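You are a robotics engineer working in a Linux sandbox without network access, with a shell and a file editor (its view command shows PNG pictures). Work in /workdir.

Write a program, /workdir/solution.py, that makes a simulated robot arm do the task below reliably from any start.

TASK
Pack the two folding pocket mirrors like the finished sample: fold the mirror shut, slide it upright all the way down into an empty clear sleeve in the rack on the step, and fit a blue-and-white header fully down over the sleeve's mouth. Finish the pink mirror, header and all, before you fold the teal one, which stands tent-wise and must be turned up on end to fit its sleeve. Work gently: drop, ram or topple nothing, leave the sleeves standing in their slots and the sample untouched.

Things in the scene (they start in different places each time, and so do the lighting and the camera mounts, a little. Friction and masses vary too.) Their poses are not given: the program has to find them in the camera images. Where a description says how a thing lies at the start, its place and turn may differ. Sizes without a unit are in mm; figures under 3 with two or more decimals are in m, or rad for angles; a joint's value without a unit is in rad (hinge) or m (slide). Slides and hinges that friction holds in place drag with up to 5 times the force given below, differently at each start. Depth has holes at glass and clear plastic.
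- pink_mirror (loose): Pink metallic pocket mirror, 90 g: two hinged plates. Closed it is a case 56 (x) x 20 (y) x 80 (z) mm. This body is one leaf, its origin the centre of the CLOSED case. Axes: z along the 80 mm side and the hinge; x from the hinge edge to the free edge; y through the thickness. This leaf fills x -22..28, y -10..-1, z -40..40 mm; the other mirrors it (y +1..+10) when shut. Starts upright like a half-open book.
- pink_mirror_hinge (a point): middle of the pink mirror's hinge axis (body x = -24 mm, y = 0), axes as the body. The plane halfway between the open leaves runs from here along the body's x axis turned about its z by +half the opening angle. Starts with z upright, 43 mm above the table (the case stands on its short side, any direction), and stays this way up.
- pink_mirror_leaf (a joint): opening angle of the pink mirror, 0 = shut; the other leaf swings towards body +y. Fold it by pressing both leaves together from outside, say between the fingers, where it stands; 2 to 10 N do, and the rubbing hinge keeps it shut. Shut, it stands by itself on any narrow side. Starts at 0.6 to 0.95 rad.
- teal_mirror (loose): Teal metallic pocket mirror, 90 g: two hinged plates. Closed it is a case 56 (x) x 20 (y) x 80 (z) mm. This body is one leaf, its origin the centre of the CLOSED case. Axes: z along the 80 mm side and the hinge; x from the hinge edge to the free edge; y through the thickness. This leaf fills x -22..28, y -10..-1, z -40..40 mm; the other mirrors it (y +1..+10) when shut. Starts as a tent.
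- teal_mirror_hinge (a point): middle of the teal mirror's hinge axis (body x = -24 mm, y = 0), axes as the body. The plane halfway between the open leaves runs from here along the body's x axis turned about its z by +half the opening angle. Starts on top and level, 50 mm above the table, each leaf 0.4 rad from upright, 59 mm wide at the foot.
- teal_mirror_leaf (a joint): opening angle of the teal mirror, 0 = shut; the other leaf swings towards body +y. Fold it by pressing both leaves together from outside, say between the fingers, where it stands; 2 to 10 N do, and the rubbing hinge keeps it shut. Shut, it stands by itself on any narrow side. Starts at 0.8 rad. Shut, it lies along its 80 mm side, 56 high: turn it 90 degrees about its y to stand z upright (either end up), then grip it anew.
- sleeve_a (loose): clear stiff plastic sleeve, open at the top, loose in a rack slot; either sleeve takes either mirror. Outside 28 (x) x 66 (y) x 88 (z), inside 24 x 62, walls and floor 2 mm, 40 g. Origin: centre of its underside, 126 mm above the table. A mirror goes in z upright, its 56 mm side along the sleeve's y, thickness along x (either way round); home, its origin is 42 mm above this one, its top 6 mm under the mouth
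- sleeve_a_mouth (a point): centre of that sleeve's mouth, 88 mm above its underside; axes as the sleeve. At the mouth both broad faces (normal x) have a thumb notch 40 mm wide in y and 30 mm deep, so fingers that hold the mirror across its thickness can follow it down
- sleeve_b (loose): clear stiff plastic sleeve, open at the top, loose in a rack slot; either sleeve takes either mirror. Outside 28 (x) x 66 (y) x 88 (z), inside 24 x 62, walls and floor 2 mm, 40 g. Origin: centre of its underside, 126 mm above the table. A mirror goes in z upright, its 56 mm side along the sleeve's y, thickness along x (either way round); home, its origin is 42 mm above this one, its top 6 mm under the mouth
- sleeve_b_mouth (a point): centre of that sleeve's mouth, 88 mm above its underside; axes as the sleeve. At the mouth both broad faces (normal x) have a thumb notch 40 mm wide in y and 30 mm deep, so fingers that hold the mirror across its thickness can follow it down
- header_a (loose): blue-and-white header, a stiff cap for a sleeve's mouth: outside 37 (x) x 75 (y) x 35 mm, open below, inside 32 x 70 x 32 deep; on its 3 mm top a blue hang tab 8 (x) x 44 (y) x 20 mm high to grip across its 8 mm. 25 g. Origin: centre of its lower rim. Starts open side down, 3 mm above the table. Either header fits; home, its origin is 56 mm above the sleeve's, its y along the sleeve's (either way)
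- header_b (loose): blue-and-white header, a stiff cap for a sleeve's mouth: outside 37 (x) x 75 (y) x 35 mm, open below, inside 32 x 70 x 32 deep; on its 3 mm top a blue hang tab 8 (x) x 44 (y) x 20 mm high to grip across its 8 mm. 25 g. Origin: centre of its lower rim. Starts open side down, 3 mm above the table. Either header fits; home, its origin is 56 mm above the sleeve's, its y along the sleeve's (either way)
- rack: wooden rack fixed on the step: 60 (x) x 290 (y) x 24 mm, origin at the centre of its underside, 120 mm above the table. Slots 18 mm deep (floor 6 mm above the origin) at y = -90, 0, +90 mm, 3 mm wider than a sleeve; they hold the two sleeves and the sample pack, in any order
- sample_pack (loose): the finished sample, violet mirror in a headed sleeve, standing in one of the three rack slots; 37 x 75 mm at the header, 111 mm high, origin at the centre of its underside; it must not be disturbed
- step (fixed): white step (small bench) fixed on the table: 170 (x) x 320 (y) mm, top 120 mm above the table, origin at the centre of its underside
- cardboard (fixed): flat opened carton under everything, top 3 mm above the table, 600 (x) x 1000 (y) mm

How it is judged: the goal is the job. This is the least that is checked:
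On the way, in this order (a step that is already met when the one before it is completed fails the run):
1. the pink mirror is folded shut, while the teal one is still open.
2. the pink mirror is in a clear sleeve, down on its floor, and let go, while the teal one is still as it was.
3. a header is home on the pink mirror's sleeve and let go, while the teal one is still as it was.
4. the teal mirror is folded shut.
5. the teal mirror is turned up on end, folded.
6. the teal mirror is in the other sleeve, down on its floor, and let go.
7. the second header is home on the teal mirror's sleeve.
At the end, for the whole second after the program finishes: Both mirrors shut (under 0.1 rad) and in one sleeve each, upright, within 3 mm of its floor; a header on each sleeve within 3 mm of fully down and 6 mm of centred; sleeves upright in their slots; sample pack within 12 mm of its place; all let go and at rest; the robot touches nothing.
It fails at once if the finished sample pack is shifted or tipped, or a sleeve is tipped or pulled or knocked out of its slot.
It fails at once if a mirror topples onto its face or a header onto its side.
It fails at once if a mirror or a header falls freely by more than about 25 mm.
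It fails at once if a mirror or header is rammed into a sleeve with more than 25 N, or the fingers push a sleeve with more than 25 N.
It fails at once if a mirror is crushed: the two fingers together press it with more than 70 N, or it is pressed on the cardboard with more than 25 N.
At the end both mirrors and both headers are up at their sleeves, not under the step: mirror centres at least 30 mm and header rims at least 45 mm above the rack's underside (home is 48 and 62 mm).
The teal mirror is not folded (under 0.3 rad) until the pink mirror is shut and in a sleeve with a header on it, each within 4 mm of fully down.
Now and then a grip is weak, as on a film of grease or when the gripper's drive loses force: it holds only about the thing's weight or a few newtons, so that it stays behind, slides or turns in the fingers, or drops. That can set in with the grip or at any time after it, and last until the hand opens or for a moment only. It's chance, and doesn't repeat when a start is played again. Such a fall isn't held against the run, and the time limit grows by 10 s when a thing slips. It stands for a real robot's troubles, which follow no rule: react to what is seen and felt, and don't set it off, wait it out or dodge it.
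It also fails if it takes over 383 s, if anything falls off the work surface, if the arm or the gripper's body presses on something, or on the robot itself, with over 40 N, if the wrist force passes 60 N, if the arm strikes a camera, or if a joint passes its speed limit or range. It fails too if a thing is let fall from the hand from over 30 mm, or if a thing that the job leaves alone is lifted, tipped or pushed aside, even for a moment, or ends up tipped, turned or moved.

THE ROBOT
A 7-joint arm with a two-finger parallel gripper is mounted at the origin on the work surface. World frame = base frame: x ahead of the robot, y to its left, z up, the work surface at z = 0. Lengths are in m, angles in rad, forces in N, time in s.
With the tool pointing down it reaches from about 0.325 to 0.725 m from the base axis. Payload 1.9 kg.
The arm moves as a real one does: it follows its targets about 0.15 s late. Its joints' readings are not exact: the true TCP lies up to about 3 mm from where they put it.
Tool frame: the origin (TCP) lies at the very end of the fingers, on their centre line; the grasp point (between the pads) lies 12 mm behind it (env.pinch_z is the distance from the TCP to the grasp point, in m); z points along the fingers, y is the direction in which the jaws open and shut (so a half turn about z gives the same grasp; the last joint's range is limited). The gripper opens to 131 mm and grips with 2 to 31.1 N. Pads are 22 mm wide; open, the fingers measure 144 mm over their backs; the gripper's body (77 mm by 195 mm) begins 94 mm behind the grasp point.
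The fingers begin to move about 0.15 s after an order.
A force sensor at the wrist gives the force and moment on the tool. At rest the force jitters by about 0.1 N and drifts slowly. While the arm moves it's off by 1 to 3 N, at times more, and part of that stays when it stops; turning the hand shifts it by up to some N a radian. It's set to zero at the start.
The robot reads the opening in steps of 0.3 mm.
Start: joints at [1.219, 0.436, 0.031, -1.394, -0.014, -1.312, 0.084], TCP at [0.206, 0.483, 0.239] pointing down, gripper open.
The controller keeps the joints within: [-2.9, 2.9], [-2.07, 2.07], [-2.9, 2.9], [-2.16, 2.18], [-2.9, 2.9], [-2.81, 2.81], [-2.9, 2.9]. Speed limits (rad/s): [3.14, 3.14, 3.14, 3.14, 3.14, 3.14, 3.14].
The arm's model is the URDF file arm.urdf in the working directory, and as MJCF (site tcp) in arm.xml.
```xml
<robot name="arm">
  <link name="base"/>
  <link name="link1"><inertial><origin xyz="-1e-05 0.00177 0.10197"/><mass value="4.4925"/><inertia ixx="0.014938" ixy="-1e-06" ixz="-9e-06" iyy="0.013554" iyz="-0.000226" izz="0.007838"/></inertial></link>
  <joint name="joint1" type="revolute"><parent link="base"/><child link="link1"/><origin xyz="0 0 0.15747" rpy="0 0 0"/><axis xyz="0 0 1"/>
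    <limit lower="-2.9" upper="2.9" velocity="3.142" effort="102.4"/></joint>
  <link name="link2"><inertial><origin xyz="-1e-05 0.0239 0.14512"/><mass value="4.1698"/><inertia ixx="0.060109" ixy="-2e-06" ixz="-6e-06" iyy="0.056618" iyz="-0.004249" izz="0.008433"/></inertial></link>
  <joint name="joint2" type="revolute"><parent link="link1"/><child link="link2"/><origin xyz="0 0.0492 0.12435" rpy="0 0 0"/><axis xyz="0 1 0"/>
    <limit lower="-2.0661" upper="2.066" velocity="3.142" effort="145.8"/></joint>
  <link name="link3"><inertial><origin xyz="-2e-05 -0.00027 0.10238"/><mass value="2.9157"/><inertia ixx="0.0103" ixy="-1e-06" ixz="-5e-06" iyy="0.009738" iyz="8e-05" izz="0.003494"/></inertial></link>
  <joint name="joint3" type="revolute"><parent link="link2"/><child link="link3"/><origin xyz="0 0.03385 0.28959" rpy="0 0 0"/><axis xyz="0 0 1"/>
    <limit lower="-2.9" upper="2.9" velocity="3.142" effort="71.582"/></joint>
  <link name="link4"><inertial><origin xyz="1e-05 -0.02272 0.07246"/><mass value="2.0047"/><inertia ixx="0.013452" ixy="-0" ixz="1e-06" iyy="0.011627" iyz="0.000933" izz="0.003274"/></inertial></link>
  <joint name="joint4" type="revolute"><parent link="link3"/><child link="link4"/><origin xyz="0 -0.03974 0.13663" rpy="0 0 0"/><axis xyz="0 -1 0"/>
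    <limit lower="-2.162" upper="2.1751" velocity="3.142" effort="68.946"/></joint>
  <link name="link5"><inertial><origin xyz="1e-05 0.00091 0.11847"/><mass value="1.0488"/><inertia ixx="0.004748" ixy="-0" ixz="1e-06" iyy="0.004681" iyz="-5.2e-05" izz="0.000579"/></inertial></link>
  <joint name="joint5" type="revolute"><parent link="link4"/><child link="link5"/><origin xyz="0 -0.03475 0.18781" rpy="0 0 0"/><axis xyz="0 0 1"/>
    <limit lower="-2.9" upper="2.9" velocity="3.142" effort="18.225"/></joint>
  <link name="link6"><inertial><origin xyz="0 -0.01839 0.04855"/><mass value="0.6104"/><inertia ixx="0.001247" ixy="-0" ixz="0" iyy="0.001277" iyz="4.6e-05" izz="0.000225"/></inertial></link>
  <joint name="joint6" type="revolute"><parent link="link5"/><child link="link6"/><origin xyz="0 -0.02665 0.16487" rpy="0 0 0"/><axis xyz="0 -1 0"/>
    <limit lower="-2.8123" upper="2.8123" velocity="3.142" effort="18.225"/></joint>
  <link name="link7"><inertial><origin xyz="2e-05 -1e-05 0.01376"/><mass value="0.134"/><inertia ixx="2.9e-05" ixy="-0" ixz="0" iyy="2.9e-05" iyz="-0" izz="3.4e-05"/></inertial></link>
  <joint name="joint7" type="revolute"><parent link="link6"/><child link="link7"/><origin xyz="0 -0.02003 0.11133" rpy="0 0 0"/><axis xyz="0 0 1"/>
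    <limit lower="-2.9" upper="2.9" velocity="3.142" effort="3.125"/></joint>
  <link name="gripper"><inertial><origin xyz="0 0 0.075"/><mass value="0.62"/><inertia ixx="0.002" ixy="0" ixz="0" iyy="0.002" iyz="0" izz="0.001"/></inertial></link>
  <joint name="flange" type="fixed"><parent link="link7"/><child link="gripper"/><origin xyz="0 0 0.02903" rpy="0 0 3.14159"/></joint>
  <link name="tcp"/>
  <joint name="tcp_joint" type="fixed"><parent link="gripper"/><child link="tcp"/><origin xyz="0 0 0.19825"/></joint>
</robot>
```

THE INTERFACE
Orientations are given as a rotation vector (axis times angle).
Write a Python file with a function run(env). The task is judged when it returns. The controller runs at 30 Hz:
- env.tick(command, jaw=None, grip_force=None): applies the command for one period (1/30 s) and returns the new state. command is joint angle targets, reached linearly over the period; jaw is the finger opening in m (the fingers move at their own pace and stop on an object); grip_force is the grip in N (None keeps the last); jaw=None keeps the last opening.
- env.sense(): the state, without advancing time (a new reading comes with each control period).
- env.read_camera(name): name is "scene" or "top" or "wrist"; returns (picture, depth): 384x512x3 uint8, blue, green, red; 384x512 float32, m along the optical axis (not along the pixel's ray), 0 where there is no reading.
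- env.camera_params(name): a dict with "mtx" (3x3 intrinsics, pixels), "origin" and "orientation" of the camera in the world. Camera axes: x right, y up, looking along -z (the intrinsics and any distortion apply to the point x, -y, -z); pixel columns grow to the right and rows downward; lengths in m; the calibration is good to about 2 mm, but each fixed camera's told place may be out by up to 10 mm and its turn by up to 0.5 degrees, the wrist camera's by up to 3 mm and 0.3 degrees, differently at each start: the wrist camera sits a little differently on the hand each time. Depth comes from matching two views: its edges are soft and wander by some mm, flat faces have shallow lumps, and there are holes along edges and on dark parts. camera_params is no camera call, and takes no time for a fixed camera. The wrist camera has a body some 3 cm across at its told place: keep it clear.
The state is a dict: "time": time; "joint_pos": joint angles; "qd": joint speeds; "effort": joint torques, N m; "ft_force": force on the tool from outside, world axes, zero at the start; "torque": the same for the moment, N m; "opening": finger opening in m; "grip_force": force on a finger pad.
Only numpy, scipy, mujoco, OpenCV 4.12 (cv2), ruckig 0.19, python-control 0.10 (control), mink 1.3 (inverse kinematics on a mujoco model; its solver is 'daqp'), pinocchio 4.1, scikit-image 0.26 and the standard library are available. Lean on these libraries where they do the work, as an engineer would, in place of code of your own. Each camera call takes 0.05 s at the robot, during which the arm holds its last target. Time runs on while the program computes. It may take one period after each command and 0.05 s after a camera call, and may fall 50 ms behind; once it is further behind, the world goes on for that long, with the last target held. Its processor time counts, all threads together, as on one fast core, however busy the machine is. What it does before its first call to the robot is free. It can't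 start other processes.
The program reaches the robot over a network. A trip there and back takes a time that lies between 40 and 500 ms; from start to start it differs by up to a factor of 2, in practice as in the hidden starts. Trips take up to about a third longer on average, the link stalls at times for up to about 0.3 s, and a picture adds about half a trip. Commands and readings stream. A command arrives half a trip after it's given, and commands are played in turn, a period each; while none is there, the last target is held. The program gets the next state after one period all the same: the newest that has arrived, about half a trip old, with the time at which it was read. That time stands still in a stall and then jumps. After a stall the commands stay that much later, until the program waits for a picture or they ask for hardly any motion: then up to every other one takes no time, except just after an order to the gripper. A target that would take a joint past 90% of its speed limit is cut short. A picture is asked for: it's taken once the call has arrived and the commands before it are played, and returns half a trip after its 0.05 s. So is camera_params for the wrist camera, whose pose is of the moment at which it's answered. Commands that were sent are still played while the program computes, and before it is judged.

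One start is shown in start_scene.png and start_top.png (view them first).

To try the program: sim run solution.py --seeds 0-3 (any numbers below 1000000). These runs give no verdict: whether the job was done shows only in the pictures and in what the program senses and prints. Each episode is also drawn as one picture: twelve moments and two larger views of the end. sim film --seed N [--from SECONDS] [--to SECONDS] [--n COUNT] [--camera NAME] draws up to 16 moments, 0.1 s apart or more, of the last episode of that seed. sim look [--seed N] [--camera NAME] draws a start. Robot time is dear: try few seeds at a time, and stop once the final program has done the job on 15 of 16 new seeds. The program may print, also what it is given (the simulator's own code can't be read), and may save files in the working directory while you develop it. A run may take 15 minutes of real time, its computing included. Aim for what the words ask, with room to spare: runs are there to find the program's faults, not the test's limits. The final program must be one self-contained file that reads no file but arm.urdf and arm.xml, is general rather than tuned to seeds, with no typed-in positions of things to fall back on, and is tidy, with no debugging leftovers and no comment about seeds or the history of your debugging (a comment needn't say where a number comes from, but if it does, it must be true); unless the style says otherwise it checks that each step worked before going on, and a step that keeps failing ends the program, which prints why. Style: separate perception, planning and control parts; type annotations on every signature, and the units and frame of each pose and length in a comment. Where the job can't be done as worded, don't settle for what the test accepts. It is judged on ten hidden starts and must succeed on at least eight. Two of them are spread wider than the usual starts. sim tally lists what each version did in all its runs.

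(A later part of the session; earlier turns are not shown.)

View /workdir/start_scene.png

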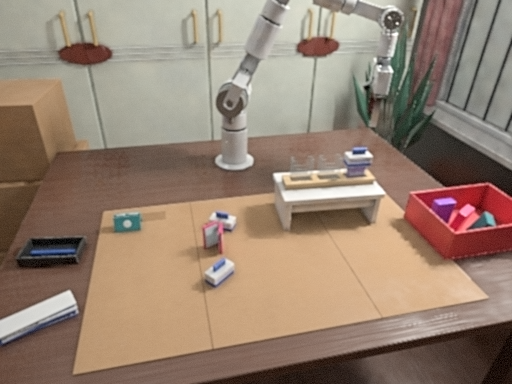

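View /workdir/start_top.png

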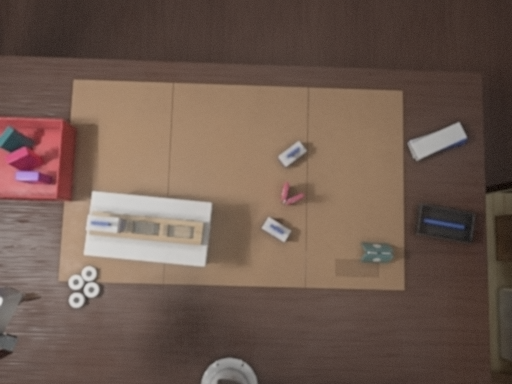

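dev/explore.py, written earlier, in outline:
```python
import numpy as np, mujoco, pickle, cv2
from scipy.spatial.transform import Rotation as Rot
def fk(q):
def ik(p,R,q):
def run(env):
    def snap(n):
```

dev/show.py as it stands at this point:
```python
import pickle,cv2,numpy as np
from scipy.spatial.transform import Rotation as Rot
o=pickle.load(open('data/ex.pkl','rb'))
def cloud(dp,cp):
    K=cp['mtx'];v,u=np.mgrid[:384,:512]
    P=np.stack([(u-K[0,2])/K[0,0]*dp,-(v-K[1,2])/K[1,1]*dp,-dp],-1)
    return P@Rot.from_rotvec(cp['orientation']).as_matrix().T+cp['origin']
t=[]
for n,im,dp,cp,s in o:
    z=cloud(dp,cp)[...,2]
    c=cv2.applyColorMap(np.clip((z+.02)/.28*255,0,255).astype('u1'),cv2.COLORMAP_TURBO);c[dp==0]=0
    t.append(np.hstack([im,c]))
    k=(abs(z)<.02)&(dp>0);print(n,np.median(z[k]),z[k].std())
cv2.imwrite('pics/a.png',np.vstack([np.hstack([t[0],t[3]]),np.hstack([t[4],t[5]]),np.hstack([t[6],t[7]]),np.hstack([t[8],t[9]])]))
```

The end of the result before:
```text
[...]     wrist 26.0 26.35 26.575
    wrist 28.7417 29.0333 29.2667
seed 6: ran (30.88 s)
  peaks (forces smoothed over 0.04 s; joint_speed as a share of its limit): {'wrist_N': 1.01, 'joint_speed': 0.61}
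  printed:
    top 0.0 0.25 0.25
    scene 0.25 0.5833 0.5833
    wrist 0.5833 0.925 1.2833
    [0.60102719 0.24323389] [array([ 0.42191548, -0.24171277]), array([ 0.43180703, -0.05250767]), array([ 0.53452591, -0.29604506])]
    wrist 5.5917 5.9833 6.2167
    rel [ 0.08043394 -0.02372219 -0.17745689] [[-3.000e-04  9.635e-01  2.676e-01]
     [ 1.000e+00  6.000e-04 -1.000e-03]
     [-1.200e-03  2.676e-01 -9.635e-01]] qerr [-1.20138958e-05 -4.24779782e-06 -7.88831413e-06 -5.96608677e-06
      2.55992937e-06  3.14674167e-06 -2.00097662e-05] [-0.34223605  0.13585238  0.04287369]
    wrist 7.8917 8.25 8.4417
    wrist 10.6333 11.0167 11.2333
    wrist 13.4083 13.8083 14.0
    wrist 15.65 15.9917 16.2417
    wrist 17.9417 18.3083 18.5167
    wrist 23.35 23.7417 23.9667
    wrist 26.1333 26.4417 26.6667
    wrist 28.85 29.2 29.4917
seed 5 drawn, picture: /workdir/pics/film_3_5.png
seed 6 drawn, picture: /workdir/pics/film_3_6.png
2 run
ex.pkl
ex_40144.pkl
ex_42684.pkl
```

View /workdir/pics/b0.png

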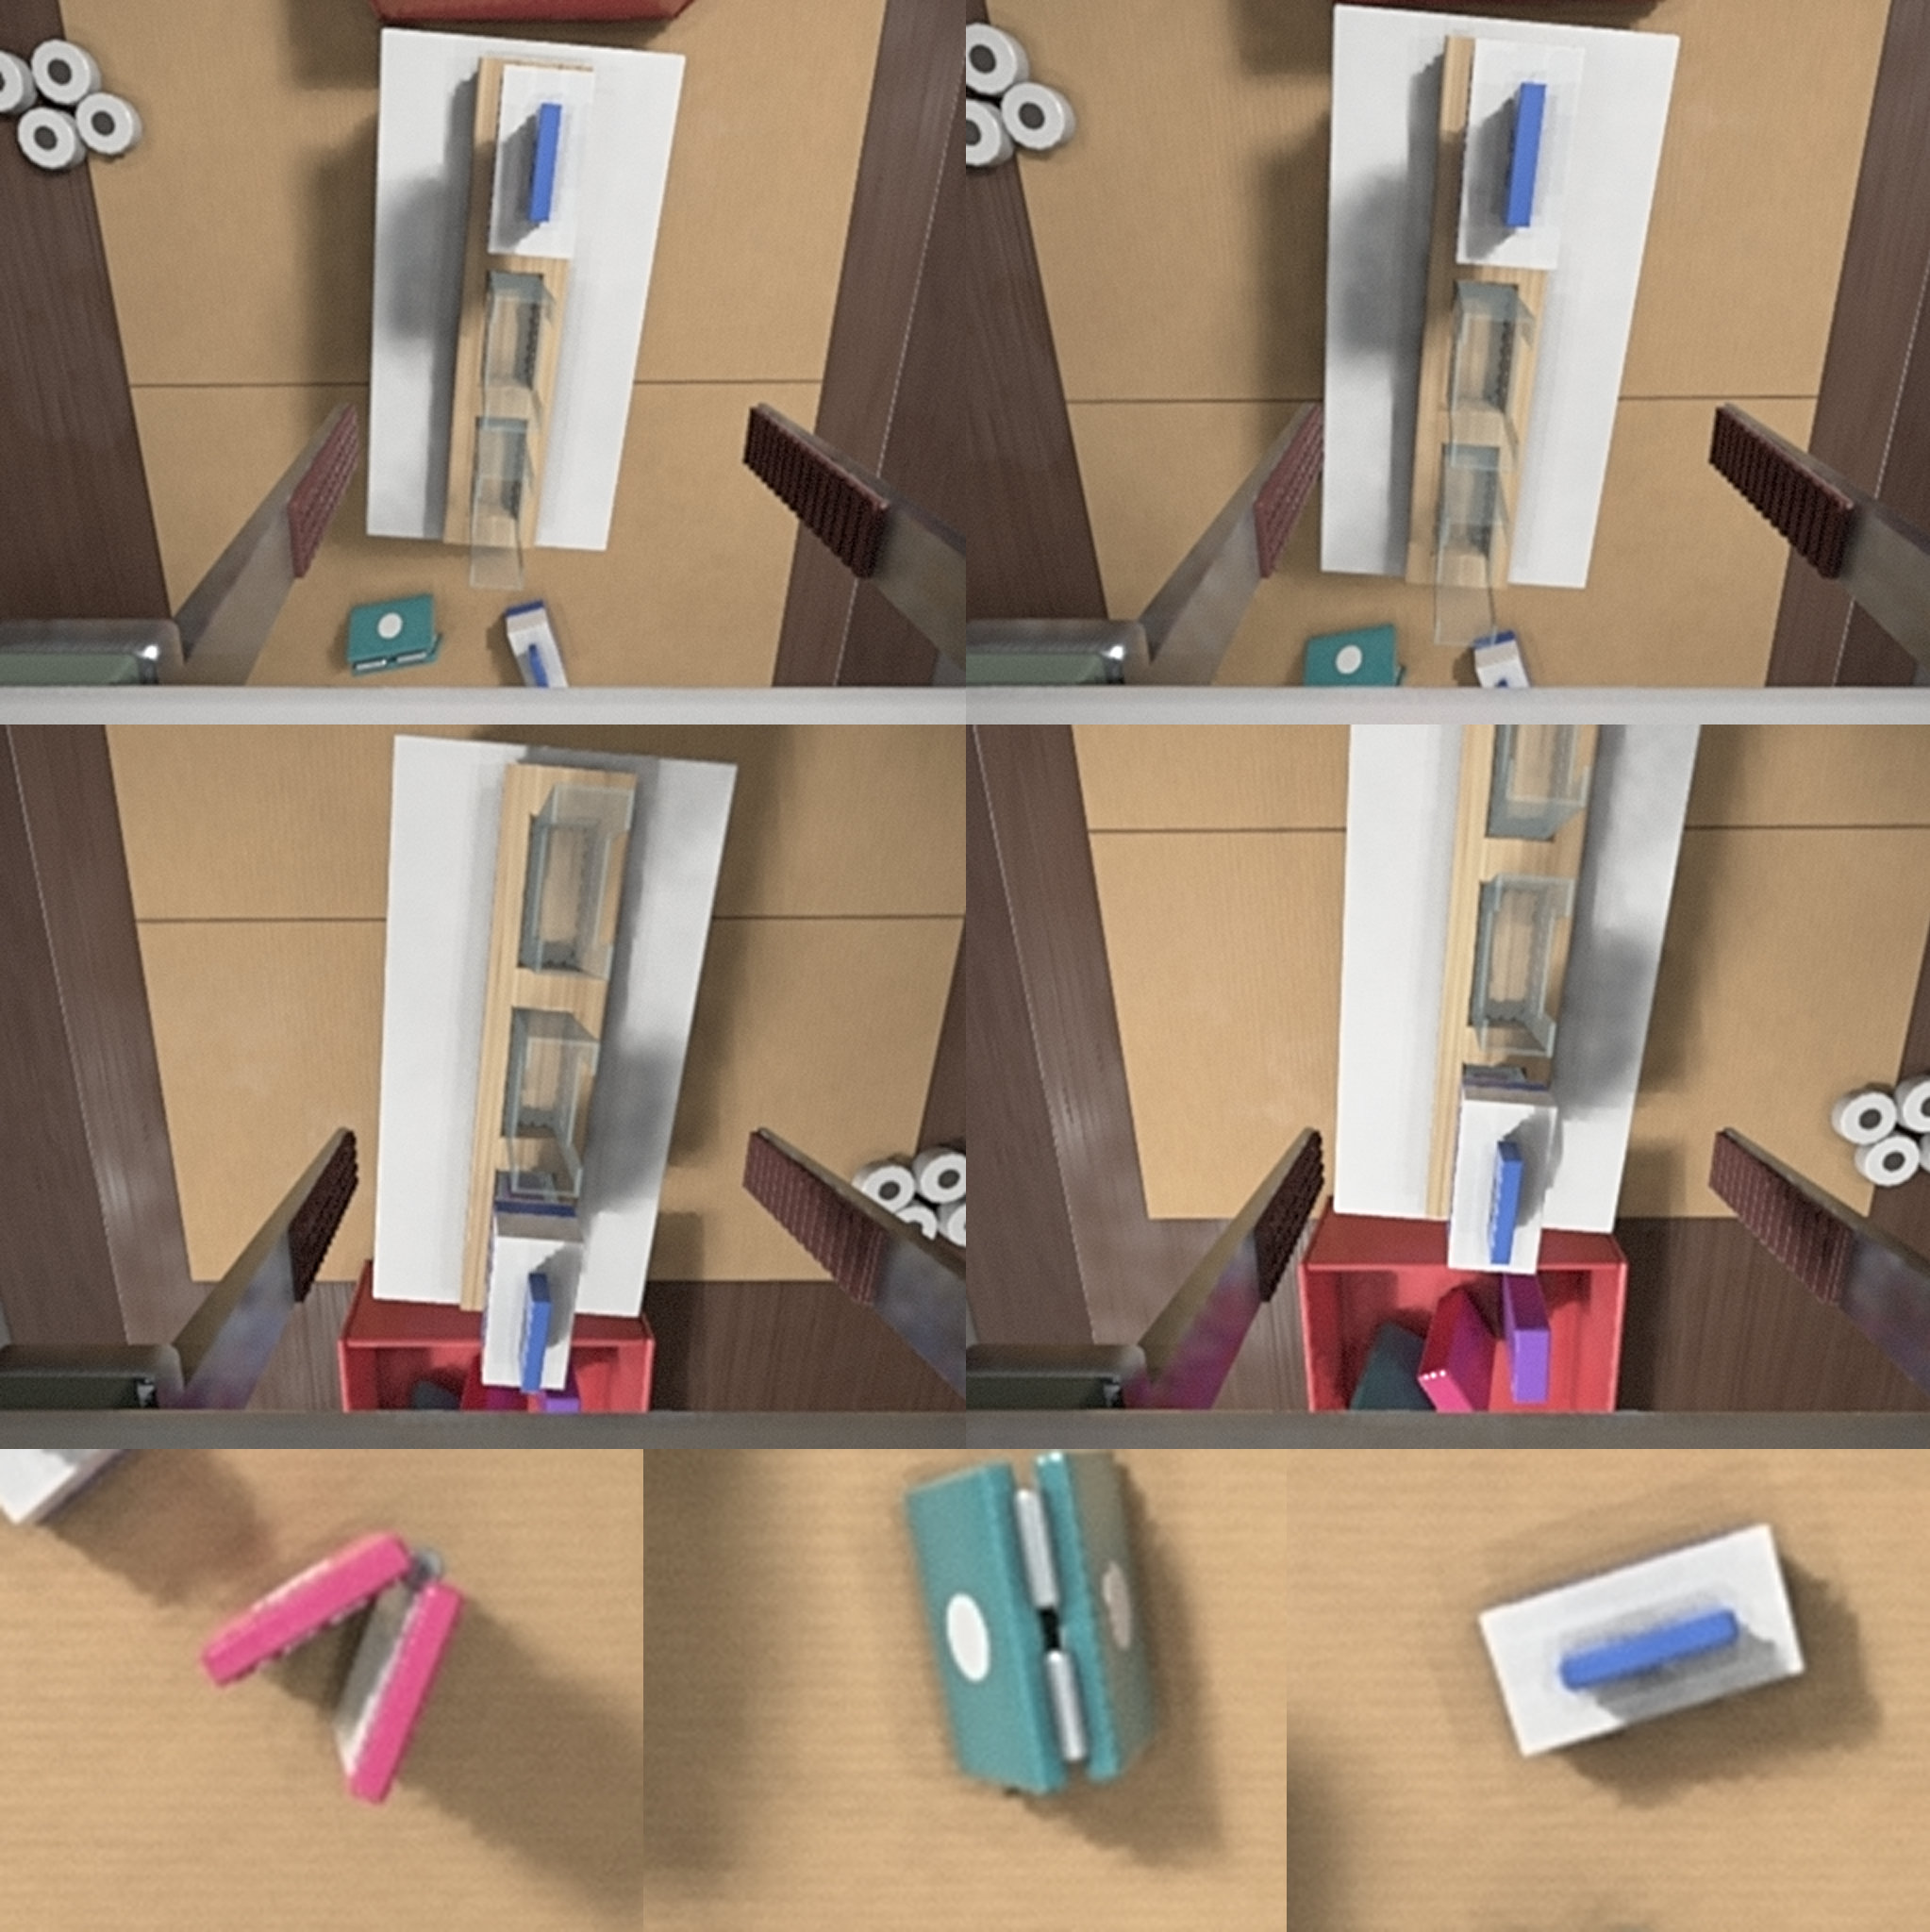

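```bash
cd /workdir; cat > dev/proto.py <<'E'
import pickle,glob,cv2,numpy as np,sys
sys.path.insert(0,'dev')
from explore import fk
from scipy.spatial.transform import Rotation as Rot
from scipy.optimize import least_squares
def T(p=(0,0,0),r=(0,0,0)):
    M=np.eye(4);M[:3,3]=p;M[:3,:3]=Rot.from_rotvec(r).as_matrix();return M
def ap(M,P): return P@M[:3,:3].T+M[:3,3]
F=np.diag([1.,-1,-1,1]);inv=np.linalg.inv
def proj(C,K,P,k=(0,0,0,0)):
    p=ap(inv(C),P);x=p[:,:2]/p[:,2:];x=x*(1+k[0]+k[1]*(x**2).sum(1,keepdims=True))
    return x*K[0,0]+K[:2,2]+np.array(k[2:])*300
def rect(a,b,z,n=30):
    c=np.array([[a,b,z],[-a,b,z],[-a,-b,z],[a,-b,z],[a,b,z]]);t=np.linspace(.05,.95,n)[:,None]
    return np.vstack([c[i]+t*(c[i+1]-c[i]) for i in range(4)]),np.repeat(np.diff(c,axis=0),n,0)*.01
for j,f in enumerate(sorted(glob.glob('data/ex_*.pkl'))):
    o=pickle.load(open(f,'rb'))[3:9]
    K=o[0][3]['mtx'];print(K[0,0],K[:2,2])
    Cs=[T(v[3]['origin'],v[3]['orientation'])@F for v in o]
    def cloud(dp,C):
        v,u=np.mgrid[:384,:512];return ap(C,np.stack([(u-K[0,2])/K[0,0]*dp,(v-K[1,2])/K[1,1]*dp,dp],-1))
    P=cloud(o[0][2],Cs[0]);k=cv2.morphologyEx((abs(P[...,2]-.12)<.006).astype('u1'),cv2.MORPH_OPEN,np.ones((5,5)))>0
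    c,s,a=cv2.minAreaRect(P[k][:,:2].astype('f4'));a=np.radians((a+45)%90-45);print(c,s,a)
    E,D=rect(.085,.16,0)
    for free in (0,1):
      x=np.r_[c,.12,0,0,a,np.zeros(10)]
      for r in (12,6,3):
        obs=[]
        for v,C in zip(o,Cs):
            C=C@T(x[6:9],x[9:12]);S=T(x[:3],x[3:6])
            u=proj(C,K,ap(S,E),x[12:]);t=proj(C,K,ap(S,E+D),x[12:])-u;n=t[:,::-1]*[1,-1]/np.linalg.norm(t,axis=1)[:,None]
            s=np.arange(-r,r+.01,.25);g=(u[:,None]+n[:,None]*s[None,:,None]).astype('f4')
            pr=cv2.remap(v[1].astype('f4'),g[...,0],g[...,1],cv2.INTER_CUBIC);gr=np.linalg.norm(pr[:,4:]-pr[:,:-4],axis=2)
            ok=(u>8).all(1)&(u<[504,350]).all(1)&(gr.max(1)>15)
            obs.append((ok,u+n*s[2:-2][gr.argmax(1)][:,None],n))
        def res(x,parts=False):
            r=[((proj(C@T(x[6:9],x[9:12]),K,ap(T(x[:3],x[3:6]),E),x[12:])-u)*n).sum(1)[ok] for C,(ok,u,n) in zip(Cs,obs)]
            if parts: return r
            return np.r_[np.concatenate(r),x[6:9]/.003,x[9:12]/.005,x[12:]/(.05 if free else 1e-5)]
        x=least_squares(res,x,loss='cauchy',f_scale=r/5,x_scale=.001).x
      print((x*1000).round(1),[np.median(abs(r)).round(2) for r in res(x,True)])
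    ims=[]
    for v,C in zip(o,Cs):
        C=C@T(x[6:9],x[9:12]);S=T(x[:3],x[3:6]);z=ap(inv(S),cloud(v[2],C))[...,2];print('dz',[np.median(z[abs(z-h)<.006]-h).round(4) for h in(-.117,0,.097)])
        im=v[1].copy();im[v[2]==0]=im[v[2]==0]*.7+[60,0,0];im=cv2.resize(im,None,fx=4,fy=4,interpolation=cv2.INTER_NEAREST)
        for pts in [E,rect(.03,.145,.024)[0]]+[rect(.014,.033,z,8)[0]+[0,y,0] for y in(-.09,0,.09) for z in (.094,.024)]:
            for u in proj(C,K,ap(S,pts),x[12:]): cv2.circle(im,tuple((u*4+1.5).round().astype(int)),1,(0,0,255),-1)
        ims.append(im[:1400,850:1450])
    cv2.imwrite(f'pics/b{j}.png',np.hstack([ims[1],ims[4],ims[5]]))
E
python3 dev/proto.py
```

View /workdir/pics/b0.png

```text
301.2370763502218 [252.67989288 187.00151207]
(0.6010223031044006, 0.2859209179878235) (0.31617796421051025, 0.16720709204673767) -0.08346466698557387
[ 5.998e+02  2.834e+02  1.169e+02  5.700e+00  2.300e+00 -8.170e+01
 -1.500e+00  4.300e+00  2.000e-01  4.200e+00 -7.000e-01  9.000e-01
  0.000e+00  0.000e+00  0.000e+00  0.000e+00] [np.float64(0.17), np.float64(0.18), np.float64(0.14), np.float64(0.07), np.float64(0.21), np.float64(0.22)]
[ 5.998e+02  2.834e+02  1.142e+02  6.100e+00  2.400e+00 -8.110e+01
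 -1.300e+00  4.000e+00  2.000e-01  1.600e+00  2.000e-01  2.000e-01
  7.200e+00  1.400e+00  1.500e+00  3.700e+00] [np.float64(0.1), np.float64(0.19), np.float64(0.18), np.float64(0.18), np.float64(0.06), np.float64(0.03)]
dz [np.float64(0.001), np.float64(0.0024), np.float64(0.0029)]
dz [np.float64(0.0016), np.float64(0.0027), np.float64(0.0033)]
dz [np.float64(0.0015), np.float64(0.0023), np.float64(0.0024)]
dz [np.float64(0.0009), np.float64(0.0022), np.float64(0.0025)]
dz [np.float64(0.0012), np.float64(0.0024), np.float64(0.0026)]
dz [np.float64(0.0008), np.float64(0.0021), np.float64(0.0024)]
301.2370763502218 [252.67989288 187.00151207]
(0.6045697927474976, 0.2490079402923584) (0.3219025135040283, 0.16997474431991577) -0.043052795340275465
[ 6.024e+02  2.493e+02  1.197e+02  5.300e+00 -1.800e+00 -4.680e+01
 -1.400e+00  2.300e+00  2.000e-01  6.100e+00 -8.000e-01  5.200e+00
  0.000e+00  0.000e+00  0.000e+00  0.000e+00] [np.float64(0.22), np.float64(0.19), np.float64(0.04), np.float64(0.14), np.float64(0.23), np.float64(0.2)]
[ 6.024e+02  2.493e+02  1.149e+02  6.300e+00 -1.600e+00 -4.630e+01
 -1.100e+00  1.400e+00  2.000e-01  1.600e+00  4.000e-01  4.500e+00
  1.330e+01  7.000e-01  2.200e+00  6.100e+00] [np.float64(0.06), np.float64(0.24), np.float64(0.03), np.float64(0.16), np.float64(0.19), np.float64(0.19)]
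dz [np.float64(0.0049), np.float64(0.0053), np.float64(0.0025)]
dz [np.float64(0.0049), np.float64(0.0054), np.float64(0.0022)]
dz [np.float64(0.0051), np.float64(0.0055), np.float64(0.0025)]
dz [np.float64(0.0047), np.float64(0.0054), np.float64(0.0052)]
dz [np.float64(0.0046), np.float64(0.0055), np.float64(0.0054)]
dz [np.float64(0.0045), np.float64(0.0055), np.float64(0.0054)]
```

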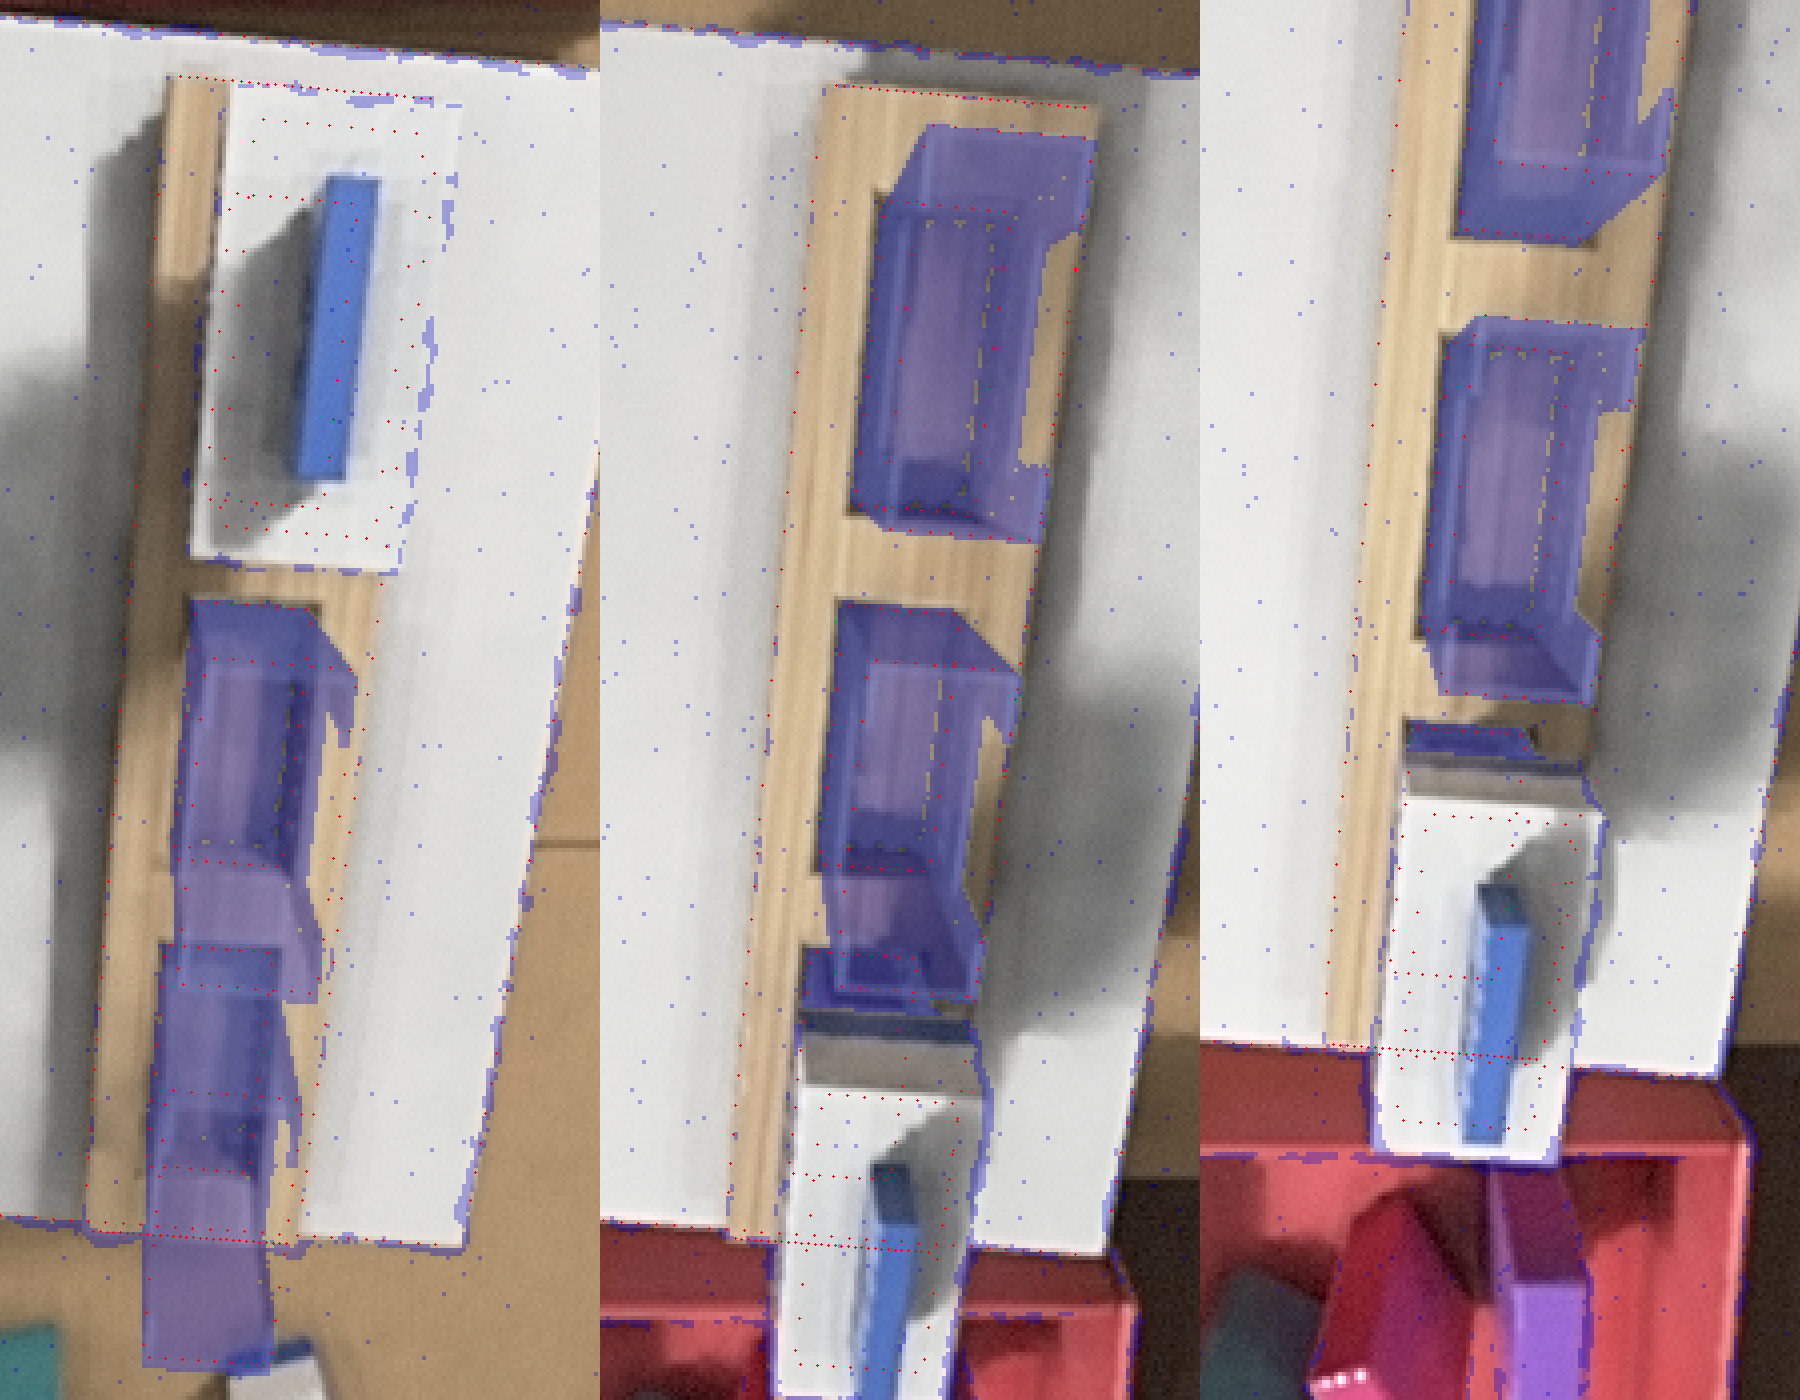

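```bash
cd /workdir; cat > solution.py <<'E'
"""Pack two folding pocket mirrors into clear sleeves and cap each sleeve with a header.

The top camera finds things roughly. The wrist camera, calibrated on the step, then measures
them by fitting box models to edges and depth, both where they stand and in the hand.

Parts of this file: geometry, models, perception, planning, control, and the job itself.

Units are m, rad, s and N throughout, except where px (pixels) is stated.
A Pose is a 4x4 transform; "a in b" maps coordinates of frame a to frame b. Frames:
  world   robot base: x ahead, y left, z up from the table
  tool    origin at the fingertips, z along the fingers, y along the jaw travel
  camera  x right, y down, z along the optical axis
  part    a mirror's or header's own frame; an open mirror's x axis bisects its leaves
  step    origin at the centre of the step's underside, y along the rack
"""
from __future__ import annotations

import itertools
from dataclasses import dataclass, field, replace
from functools import cached_property
from typing import Any, Callable, Iterator, Sequence

import cv2
import mink
import mujoco
import numpy as np
import ruckig
from numpy.linalg import inv, norm
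from numpy.typing import ArrayLike
from scipy.interpolate import make_interp_spline
from scipy.optimize import least_squares
from scipy.spatial.transform import Rotation

Array = np.ndarray
Pose = np.ndarray  # 4x4 transform, translation in m
Joints = np.ndarray  # seven joint angles as the robot reads them, rad


class Setback(Exception):
    """A step did not work, but may be tried again."""


class JobFailed(Exception):
    """The job cannot go on."""


# ======================================================================================
# Geometry
# ======================================================================================

def shift(x: float = 0.0, y: float = 0.0, z: float = 0.0) -> Pose:
    """Translation, m."""
    pose = np.eye(4)
    pose[:3, 3] = x, y, z
    return pose


def turn(x: float = 0.0, y: float = 0.0, z: float = 0.0) -> Pose:
    """Rotation by a rotation vector, rad."""
    pose = np.eye(4)
    pose[:3, :3] = cv2.Rodrigues(np.array([x, y, z], float))[0]
    return pose


def nudge(delta: Array) -> Pose:
    """Pose from a translation (m) followed by a rotation vector (rad)."""
    return shift(*delta[:3]) @ turn(*delta[3:6])


def apply(pose: Pose, points: Array) -> Array:
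    """Points (m) of the pose's own frame, expressed in its parent frame."""
    return points @ pose[:3, :3].T + pose[:3, 3]


def separation(a: Pose, b: Pose) -> tuple[float, float]:
    """Distance (m) and angle (rad) between two poses given in the same frame."""
    between = inv(a) @ b
    return float(norm(between[:3, 3])), float(Rotation.from_matrix(between[:3, :3]).magnitude())


@dataclass(frozen=True)
class Boxes:
    """A solid made of boxes. Points and rays handed to it are in the frame of its poses."""

    poses: Array = field(default_factory=lambda: np.zeros((0, 4, 4)))  # box centres
    halves: Array = field(default_factory=lambda: np.zeros((0, 3)))  # half sizes, m

    def __add__(self, other: Boxes) -> Boxes:
        return Boxes(np.vstack([self.poses, other.poses]), np.vstack([self.halves, other.halves]))

    def moved(self, pose: Pose) -> Boxes:
        return Boxes(pose @ self.poses, self.halves)

    def local(self, points: Array) -> Array:
        """The points (m) in every box's own frame, indexed [box, point]."""
        return (points - self.poses[:, None, :3, 3]) @ self.poses[:, :3, :3]

    def at(self, index: Array, unit: Array) -> Array:
        """Points (m) given by a box index and coordinates in -1..1 within that box."""
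        poses = self.poses[index]
        return np.einsum("nij,nj->ni", poses[:, :3, :3], unit * self.halves[index]) + poses[:, :3, 3]

    def distance(self, points: Array) -> Array:
        """Signed distance (m) of each point from the solid, negative inside."""
        excess = np.abs(self.local(points)) - self.halves[:, None]
        each = norm(np.maximum(excess, 0), axis=2) + np.minimum(excess.max(2), 0)
        return each.min(0, initial=np.inf)

    def cast(self, rays: Array) -> tuple[Array, Array]:
        """First hit of rays from the origin: multiple of the ray (inf: miss) and a face number."""
        if not len(self.poses):
            return np.full(len(rays), np.inf), np.full(len(rays), -1)
        origin = self.local(np.zeros((1, 3)))
        heading = rays @ self.poses[:, :3, :3] + 1e-12
        wall = np.sign(heading) * self.halves[:, None]
        enter, leave = (-wall - origin) / heading, (wall - origin) / heading
        reach = enter.max(2)
        reach[(reach > leave.min(2)) | (reach < 0)] = np.inf
        first, ray = reach.argmin(0), np.arange(len(rays))
        hit = reach[first, ray]
        return hit, np.where(np.isfinite(hit), 3 * first + enter[first, ray].argmax(1), -1)

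    def skin(self, pitch: float) -> Array:
        """Points (m) that cover all faces, at most `pitch` (m) apart."""
        points = []
        for pose, half in zip(self.poses, self.halves):
            axes = [np.linspace(-1, 1, int(np.ceil(2 * h / pitch)) + 1) for h in half]
            grid = np.stack(np.meshgrid(*axes), -1).reshape(-1, 3)
            points.append(apply(pose, grid[np.abs(grid).max(1) == 1] * half))
        return np.vstack(points)


def box(low: ArrayLike, high: ArrayLike) -> Boxes:
    """An axis-aligned box between two opposite corners, m."""
    low, high = np.asarray(low), np.asarray(high)
    return Boxes(shift(*(low + high) / 2)[None], np.abs(high - low)[None] / 2)


def block(x_size: float, y_size: float, bottom: float, top: float) -> Boxes:
    """A box centred on the z axis, m."""
    return box((-x_size / 2, -y_size / 2, bottom), (x_size / 2, y_size / 2, top))


# ======================================================================================
# Models of the things and the robot
# ======================================================================================

FLOOR = 0.003  # top of the cardboard, m, world z
STEP_TOP = 0.120  # m, world z
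SLOTS = [shift(y=y, z=0.126) for y in (-0.09, 0.0, 0.09)]  # centred sleeves in step, m
STEP_PLATE = block(0.170, 0.320, STEP_TOP - 0.0001, STEP_TOP)  # top face alone, m, step frame
STEP = block(0.170, 0.320, 0.0, STEP_TOP)  # m, step frame
RACK = block(0.060, 0.290, STEP_TOP, 0.144)  # m, step frame
GROUND = block(4.0, 4.0, -1.0, FLOOR)  # m, world frame

MOUTH = 0.088  # m, sleeve z
SLEEVE = (block(0.028, 0.066, 0.0, 0.058)  # outline with the thumb notch, m, sleeve frame
          + box((-0.014, 0.020, 0.058), (0.014, 0.033, MOUTH))
          + box((-0.014, -0.033, 0.058), (0.014, -0.020, MOUTH)))

HEADER = block(0.037, 0.075, 0.0, 0.035) + block(0.008, 0.044, 0.035, 0.055)  # m, part frame
HEADER_HOME = shift(z=0.056)  # header in sleeve, m

HINGE = shift(x=-0.024)  # hinge axis in part, m
BARREL = block(0.007, 0.007, -0.032, 0.032).moved(HINGE)  # m, part frame
CASE = box((-0.022, -0.010, -0.040), (0.028, 0.010, 0.040))  # shut leaves, m, part frame
MIRROR_HOME = shift(z=0.042) @ turn(z=np.pi / 2)  # mirror in sleeve, m
SHUT = 0.07  # a mirror that is open by less counts as shut, rad

DOWN = turn(x=np.pi)  # tool in world: fingers down, camera on the far side


@dataclass(frozen=True)
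class Part:
    """A mirror or a header, as it is believed to be."""

    kind: str  # "pink", "teal" or "header"
    pose: Pose  # part in world, m
    angle: float = 0.0  # a mirror's opening, rad
    measured: bool = False  # False while only its rough position is known

    @property
    def is_mirror(self) -> bool:
        return self.kind != "header"

    @property
    def is_upright(self) -> bool:
        return bool((abs(self.pose[2, 2]) if self.is_mirror else self.pose[2, 2]) > 0.97)

    @property
    def centre(self) -> Array:
        """Middle of the part, m, world frame."""
        return apply(self.pose, np.array([0.0, 0.0, 0.0 if self.is_mirror else 0.0175]))

    def faces(self) -> Boxes:
        """The sharp-edged pieces, m, world frame."""
        if not self.is_mirror:
            return HEADER.moved(self.pose)
        if self.angle == 0.0:
            return CASE.moved(self.pose)
        left, right = (box((0.002, side * 0.001, -0.040), (0.052, side * 0.010, 0.040))
                       .moved(turn(z=side * self.angle / 2)) for side in (1, -1))
        return (left + right).moved(self.pose @ HINGE)

    def solid(self) -> Boxes:
        """The whole part, m, world frame."""
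        return self.faces() + BARREL.moved(self.pose) if self.is_mirror else self.faces()

    def lowest(self) -> float:
        """Height of the lowest corner, m, world z."""
        solid = self.solid()
        return float((solid.poses[:, 2, 3] - (np.abs(solid.poses[:, 2, :3]) * solid.halves).sum(1)).min())

    def resting_on(self, height: float) -> Part:
        """The same part, raised or lowered onto a level at `height` (m, world z)."""
        return replace(self, pose=shift(z=height - self.lowest()) @ self.pose)

    def home(self, sleeve: Pose) -> Pose:
        """Part in world (m) once it is packed, for a sleeve in world."""
        return sleeve @ (MIRROR_HOME if self.is_mirror else HEADER_HOME)


@dataclass
class Scene:
    """What is known of the work place."""

    step: Pose  # step in world, m
    cardboard: Boxes  # the space above the cardboard, m, world frame
    clutter: Boxes  # things beside the cardboard, m, world frame
    sample: int  # index of the slot that holds the sample
    sleeves: list[Pose]  # every slot's sleeve in step, m
    parts: dict[str, Part] = field(default_factory=dict)

    def sleeve(self, slot: int) -> Pose:
        """Sleeve in world, m."""
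        return self.step @ self.sleeves[slot]

    def opaque(self, without: str = "") -> Boxes:
        """The rack, the sample and all parts but the named one, m, world frame."""
        solids = RACK.moved(self.step) + (SLEEVE + HEADER.moved(HEADER_HOME)).moved(self.sleeve(self.sample))
        for name, part in self.parts.items():
            if name != without:
                rough = block(0.08, 0.08, -0.05, 0.04).moved(shift(*part.pose[:3, 3]))
                solids += part.solid() if part.measured else rough
        return solids

    def obstacles(self, without: str = "") -> Boxes:
        """Everything but the named part, m, world frame."""
        solids = GROUND + STEP.moved(self.step) + self.clutter + self.opaque(without)
        for slot in range(len(SLOTS)):
            if slot != self.sample:
                solids += SLEEVE.moved(self.sleeve(slot))
        return solids


def hand_solid(opening: float) -> Boxes:
    """Fingers, their carriages and the gripper's body at a jaw opening, m, tool frame."""
    finger = (box((-0.011, 0.0, -0.040), (0.011, 0.008, 0.0))
              + box((-0.014, 0.0, -0.090), (0.014, 0.014, -0.040))
              + box((-0.020, -0.004, -0.106), (0.020, 0.036, -0.090))).moved(shift(y=opening / 2))
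    return finger + finger.moved(turn(z=np.pi)) + block(0.077, 0.195, -0.198, -0.1055)


class Kinematics:
    """Forward and inverse kinematics, with the elbow kept in the arm's vertical plane."""

    # Working ranges, rad: inside the controller's, and clear of a straight elbow or wrist.
    LOW = np.array([-2.7, -1.9, -2.7, -2.1, -2.7, -2.25, -2.8])
    HIGH = np.array([2.7, 1.9, 2.7, -0.3, 2.7, -0.3, 2.8])

    def __init__(self) -> None:
        self.model = mujoco.MjModel.from_xml_path("arm.xml")
        self.data = mujoco.MjData(self.model)
        self.offset = np.zeros(7)  # true joint angles minus their readings, rad
        self.configuration = mink.Configuration(self.model)
        self.reach = mink.FrameTask("tcp", "site", position_cost=1.0, orientation_cost=0.3, lm_damping=0.5)
        self.elbow = mink.PostureTask(self.model, cost=np.eye(7)[2])
        self.elbow.set_target(np.zeros(7))

    def tool(self, joints: Joints, offset: Array | None = None) -> Pose:
        """Tool in world, m; `offset` (rad) overrides the calibrated reading errors."""
        self.data.qpos[:] = joints + (self.offset if offset is None else offset)
        mujoco.mj_kinematics(self.model, self.data)
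        pose = shift(*self.data.site_xpos[0])
        pose[:3, :3] = self.data.site_xmat[0].reshape(3, 3)
        return pose

    def spine(self, joints: Joints) -> Array:
        """Points along the arm from the elbow to the last joint, m, world frame."""
        self.tool(joints)
        knots = np.array([self.data.body(f"link{n}").xpos for n in (4, 5, 6, 7)])
        return np.linspace(knots[:-1], knots[1:], 5).reshape(-1, 3)

    def solve(self, tool: Pose, near: Joints | None = None) -> Joints | None:
        """Joints for a tool in world (m), or None if it is out of the working ranges."""
        if near is None:
            bearing = np.arctan2(tool[1, 3], tool[0, 3])
            twist = bearing - np.arctan2(tool[0, 1], -tool[1, 1])
            twist = np.clip((twist + np.pi) % (2 * np.pi) - np.pi, self.LOW[6], self.HIGH[6])
            near = np.array([bearing, 0.6, 0.0, -1.3, 0.0, -1.25, twist])
        self.configuration.update(near + self.offset)
        self.reach.set_target(mink.SE3.from_matrix(tool))
        for _ in range(25):
            if norm(self.reach.compute_error(self.configuration)) < 2e-5:
                joints = self.configuration.q - self.offset
                return joints if np.all((joints > self.LOW) & (joints < self.HIGH)) else None
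            change = mink.solve_ik(self.configuration, [self.reach, self.elbow], 1.0, "daqp", damping=1e-6)
            self.configuration.integrate_inplace(change, 1.0)
        return None


# ======================================================================================
# Perception
# ======================================================================================

@dataclass
class View:
    """One camera picture and where it was taken from."""

    picture: Array  # blue, green, red
    depth: Array  # m along the optical axis, 0 where unknown
    intrinsics: Array  # px
    camera: Pose  # camera in world, m
    hand: Boxes = field(default_factory=Boxes)  # the gripper as far as it hides things, m, camera frame

    def project(self, points: Array) -> Array:
        """Pixels (column, row) of points in the camera frame, m."""
        return (points / points[:, 2:]) @ self.intrinsics[:2].T

    def rays(self, pixels: Array) -> Array:
        """Camera-frame rays of unit depth through pixels (column, row)."""
        return np.c_[pixels, np.ones(len(pixels))] @ inv(self.intrinsics).T

    def pixels_around(self, solid: Boxes, margin: int, stride: int) -> Array:
        """A grid of pixels (column, row) over a solid in the camera frame; margin and stride in px."""
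        corners = self.project(solid.skin(1.0))
        size = self.depth.shape[::-1]
        low = np.clip(corners.min(0) - margin, 0, size).astype(int)
        high = np.clip(corners.max(0) + margin, 0, size).astype(int)
        return np.mgrid[low[0]:high[0]:stride, low[1]:high[1]:stride].reshape(2, -1).T

    @cached_property
    def cloud(self) -> Array:
        """Every pixel's point, m, world frame."""
        rows, columns = np.indices(self.depth.shape).reshape(2, -1)
        points = self.rays(np.c_[columns, rows]) * self.depth.reshape(-1, 1)
        return apply(self.camera, points).reshape(*self.depth.shape, 3)

    def coloured(self, name: str) -> Array:
        """Mask of the pixels that have a depth and the colour of the named thing."""
        hue, saturation, value = cv2.split(cv2.cvtColor(self.picture, cv2.COLOR_BGR2HSV))
        blue = (hue > 102) & (hue < 124) & (saturation > 50)
        masks = {"pink": ((hue > 155) | (hue < 2)) & (saturation > 80),
                 "teal": (hue > 65) & (hue < 100) & (saturation > 55),
                 "blue": blue,
                 "header": blue | ((saturation < 45) & (value > 70)),
                 "cardboard": (hue > 7) & (hue < 25) & (saturation > 50) & (value > np.median(value))}
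        return masks[name] & (value > 25) & (self.depth > 0)


@dataclass
class Evidence:
    """What one view shows of a box model: edge pixels and points on its faces."""

    view: View
    index: Array  # box of each edge sample
    unit: Array  # place of each edge sample within its box, -1..1
    normal: Array  # direction across the edge in the picture
    pixel: Array  # where the edge was seen, px
    surface: Array  # measured points well inside faces, m, camera frame

    def residuals(self, solid: Boxes) -> Array:
        """Misfit of the model (m, camera frame), in units of the expected noise."""
        edge_noise, depth_noise = 0.7, 0.002  # px, m
        miss = self.view.project(solid.at(self.index, self.unit)) - self.pixel
        return np.r_[(miss * self.normal).sum(1) / edge_noise, solid.distance(self.surface) / depth_noise]


def visible_edges(view: View, solid: Boxes, blockers: Boxes) -> tuple[Array, Array, Array]:
    """Samples (box, place in it, outward picture normal) on edges that show unambiguously.

    Both solids are in the camera frame, m.
    """
    samples = []
    for number, half in enumerate(solid.halves):
        for axis, a, b in itertools.product(range(3), (-1, 1), (-1, 1)):
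            count = min(int(half[axis] / 0.00125), 24)
            place = np.c_[np.linspace(-1, 1, count + 2)[1:-1], np.tile([a, b], (count, 1))]
            samples.append(np.c_[np.tile([number, axis], (count, 1)), np.roll(place, axis, 1)])
    table = np.vstack(samples)
    index, axis, unit = table[:, 0].astype(int), table[:, 1].astype(int), table[:, 2:]
    along, first, second = (np.eye(3)[(axis + n) % 3] for n in range(3))
    points = solid.at(index, unit)
    pixel = view.project(points)
    normal = (view.project(solid.at(index, unit + 0.01 * along)) - pixel)[:, ::-1] * [1, -1]
    outward = pixel - view.project(solid.at(index, unit * along))
    normal *= (np.sign((normal * outward).sum(1)) / (norm(normal, axis=1) + 1e-12))[:, None]

    facing = solid.local(np.zeros((1, 3)))[index, 0] * unit > solid.halves[index]
    keep = (facing * (first + second)).any(1)
    for face, across in ((first, second), (second, first)):
        opposite = view.project(solid.at(index, unit * (1 - 2 * across)))
        width = np.abs(((opposite - pixel) * normal).sum(1))  # px
        keep &= ~((facing * face).any(1) & (width > 0.8) & (width < 3.0))  # two edges blur into one
    keep &= solid.cast(points)[0] > 0.995
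    for side in (-3.0, 3.0):  # px
        keep &= blockers.cast(view.rays(pixel + side * normal))[0] > points[:, 2] - 0.002
    keep &= ((pixel > 6) & (pixel < np.array(view.depth.shape[::-1]) - 6)).all(1)
    return index[keep], unit[keep], normal[keep]


def face_points(view: View, solid: Boxes, blockers: Boxes) -> Array:
    """Measured points away from the model's edges, where depth is soft; all m, camera frame."""
    pixels = view.pixels_around(solid, 0, 3)
    pixels = pixels[::len(pixels) // 1500 + 1]
    depth = view.depth[pixels[:, 1], pixels[:, 0]]
    expected, face = solid.cast(view.rays(pixels))
    keep = (depth > 0) & (np.abs(depth - expected) < 0.015)
    pixels, depth, face = pixels[keep], depth[keep], face[keep]
    inside = np.ones(len(pixels), bool)
    for offset in itertools.product((-5, 5), repeat=2):  # px
        inside &= (solid + blockers).cast(view.rays(pixels + offset))[1] == face
    points = view.rays(pixels[inside]) * depth[inside, None]
    return points[::len(points) // 60 + 1]


def gather(view: View, solid: Boxes, blockers: Boxes, reach: float, clear: bool) -> Evidence:
    """Look for a model's edges within `reach` (px); both solids are in the camera frame, m.

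    A `clear` thing is traced by the outline of the hole that it leaves in the depth picture.
    """
    index, unit, normal = visible_edges(view, solid, blockers)
    if not len(index):
        return Evidence(view, index, unit, normal, normal, np.zeros((0, 3)))
    pixel = view.project(solid.at(index, unit))
    steps = np.arange(-reach - 0.75, reach + 0.8, 0.25)  # px
    grid = (pixel[:, None] + normal[:, None] * steps[:, None]).astype(np.float32)
    image = cv2.medianBlur(np.uint8(view.depth > 0) * 100, 3) if clear else view.picture
    image = cv2.GaussianBlur(image.astype(np.float32), (0, 0), 0.6)
    profile = cv2.remap(image, grid, None, cv2.INTER_CUBIC)
    change, steps = profile[:, 4:] - profile[:, :-4], steps[3:-3]
    strength = change if clear else norm(change, axis=2)
    middle = strength[:, 1:-1]
    peaks = np.where((middle >= strength[:, :-2]) & (middle >= strength[:, 2:]) & (middle > 8), middle, 0)
    best = (peaks * np.exp(-(steps / reach) ** 2)).argmax(1)
    keep = peaks.any(1)
    if clear:
        keep &= np.isinf(solid.cast(view.rays(pixel + 1.5 * normal))[0])
    surface = np.zeros((0, 3)) if clear else face_points(view, solid, blockers)
    seen = pixel + normal * steps[best, None]
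    return Evidence(view, index[keep], unit[keep], normal[keep], seen[keep], surface)


def fit(views: Sequence[View], model: Callable[[Array], Sequence[Boxes]], spread: ArrayLike,
        blockers: Boxes, reaches: Sequence[float], clear: bool = False) -> Array:
    """Parameters, expected within `spread` of zero, that lay a model onto the pictures.

    `model` gives the solid in each view's camera frame; `blockers` are in the world frame; m.
    Each of `reaches` (px) is one round of searching for edges and fitting to them.
    """
    spread = np.asarray(spread)

    def residuals(scaled: Array, evidence: list[Evidence]) -> Array:
        return np.concatenate([e.residuals(s) for e, s in zip(evidence, model(scaled * spread))])

    def weighted(scaled: Array, evidence: list[Evidence], tolerance: float) -> Array:
        misfit = residuals(scaled, evidence) / tolerance
        robust = tolerance * np.sign(misfit) * np.sqrt(np.log1p(misfit ** 2))  # Cauchy, on the data only
        return np.r_[robust / 3, scaled]  # neighbouring samples share their errors

    estimate = np.zeros(len(spread))
    for reach in reaches:
        found = [gather(view, solid, view.hand + blockers.moved(inv(view.camera)), reach, clear)
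                 for view, solid in zip(views, model(estimate * spread))]
        estimate = least_squares(weighted, estimate, args=(found, reach / 2.5), ftol=1e-4, max_nfev=12).x
    return estimate * spread


def part_mask(view: View, kind: str, others: Boxes, around: Array, radius: float, gap: float = 0.005) -> Array:
    """Pixels of a part's colour within `radius` of a point and `gap` off other things; m, world frame."""
    mask = view.coloured(kind) & (norm(view.cloud - around, axis=2) < radius)
    mask[mask] = others.distance(view.cloud[mask]) > gap
    points = apply(inv(view.camera), view.cloud[mask])
    mask[mask] = view.hand.cast(points)[0] > 1.02
    return mask


def agreement(view: View, part: Part, mask: Array, blockers: Boxes) -> float:
    """Overlap (0..1) of a part as it should look with what is seen; blockers in m, world frame."""
    to_camera = inv(view.camera)
    solid = part.solid().moved(to_camera)
    pixels = view.pixels_around(solid, 25, 2)
    rays, where = view.rays(pixels), (pixels[:, 1], pixels[:, 0])
    expected, depth, seen = solid.cast(rays)[0], view.depth[where], mask[where]
    covered = np.isfinite(expected) & (depth > 0)
    covered[covered] = (view.hand + blockers.moved(to_camera)).cast(rays[covered])[0] > expected[covered]
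    off = np.abs(solid.distance(rays * depth[:, None]))  # m
    credit = np.exp(-(off / np.where(seen, 0.008, 0.003)) ** 2)
    return float(credit[covered].sum() / max((covered | seen).sum(), 50))


def refine_part(view: View, part: Part, blockers: Boxes, tilt: float) -> Part:
    """Fit a part that stands free; `tilt` (rad) is how far it may lean from the guess."""
    pivot = shift(*part.centre)  # m, world frame

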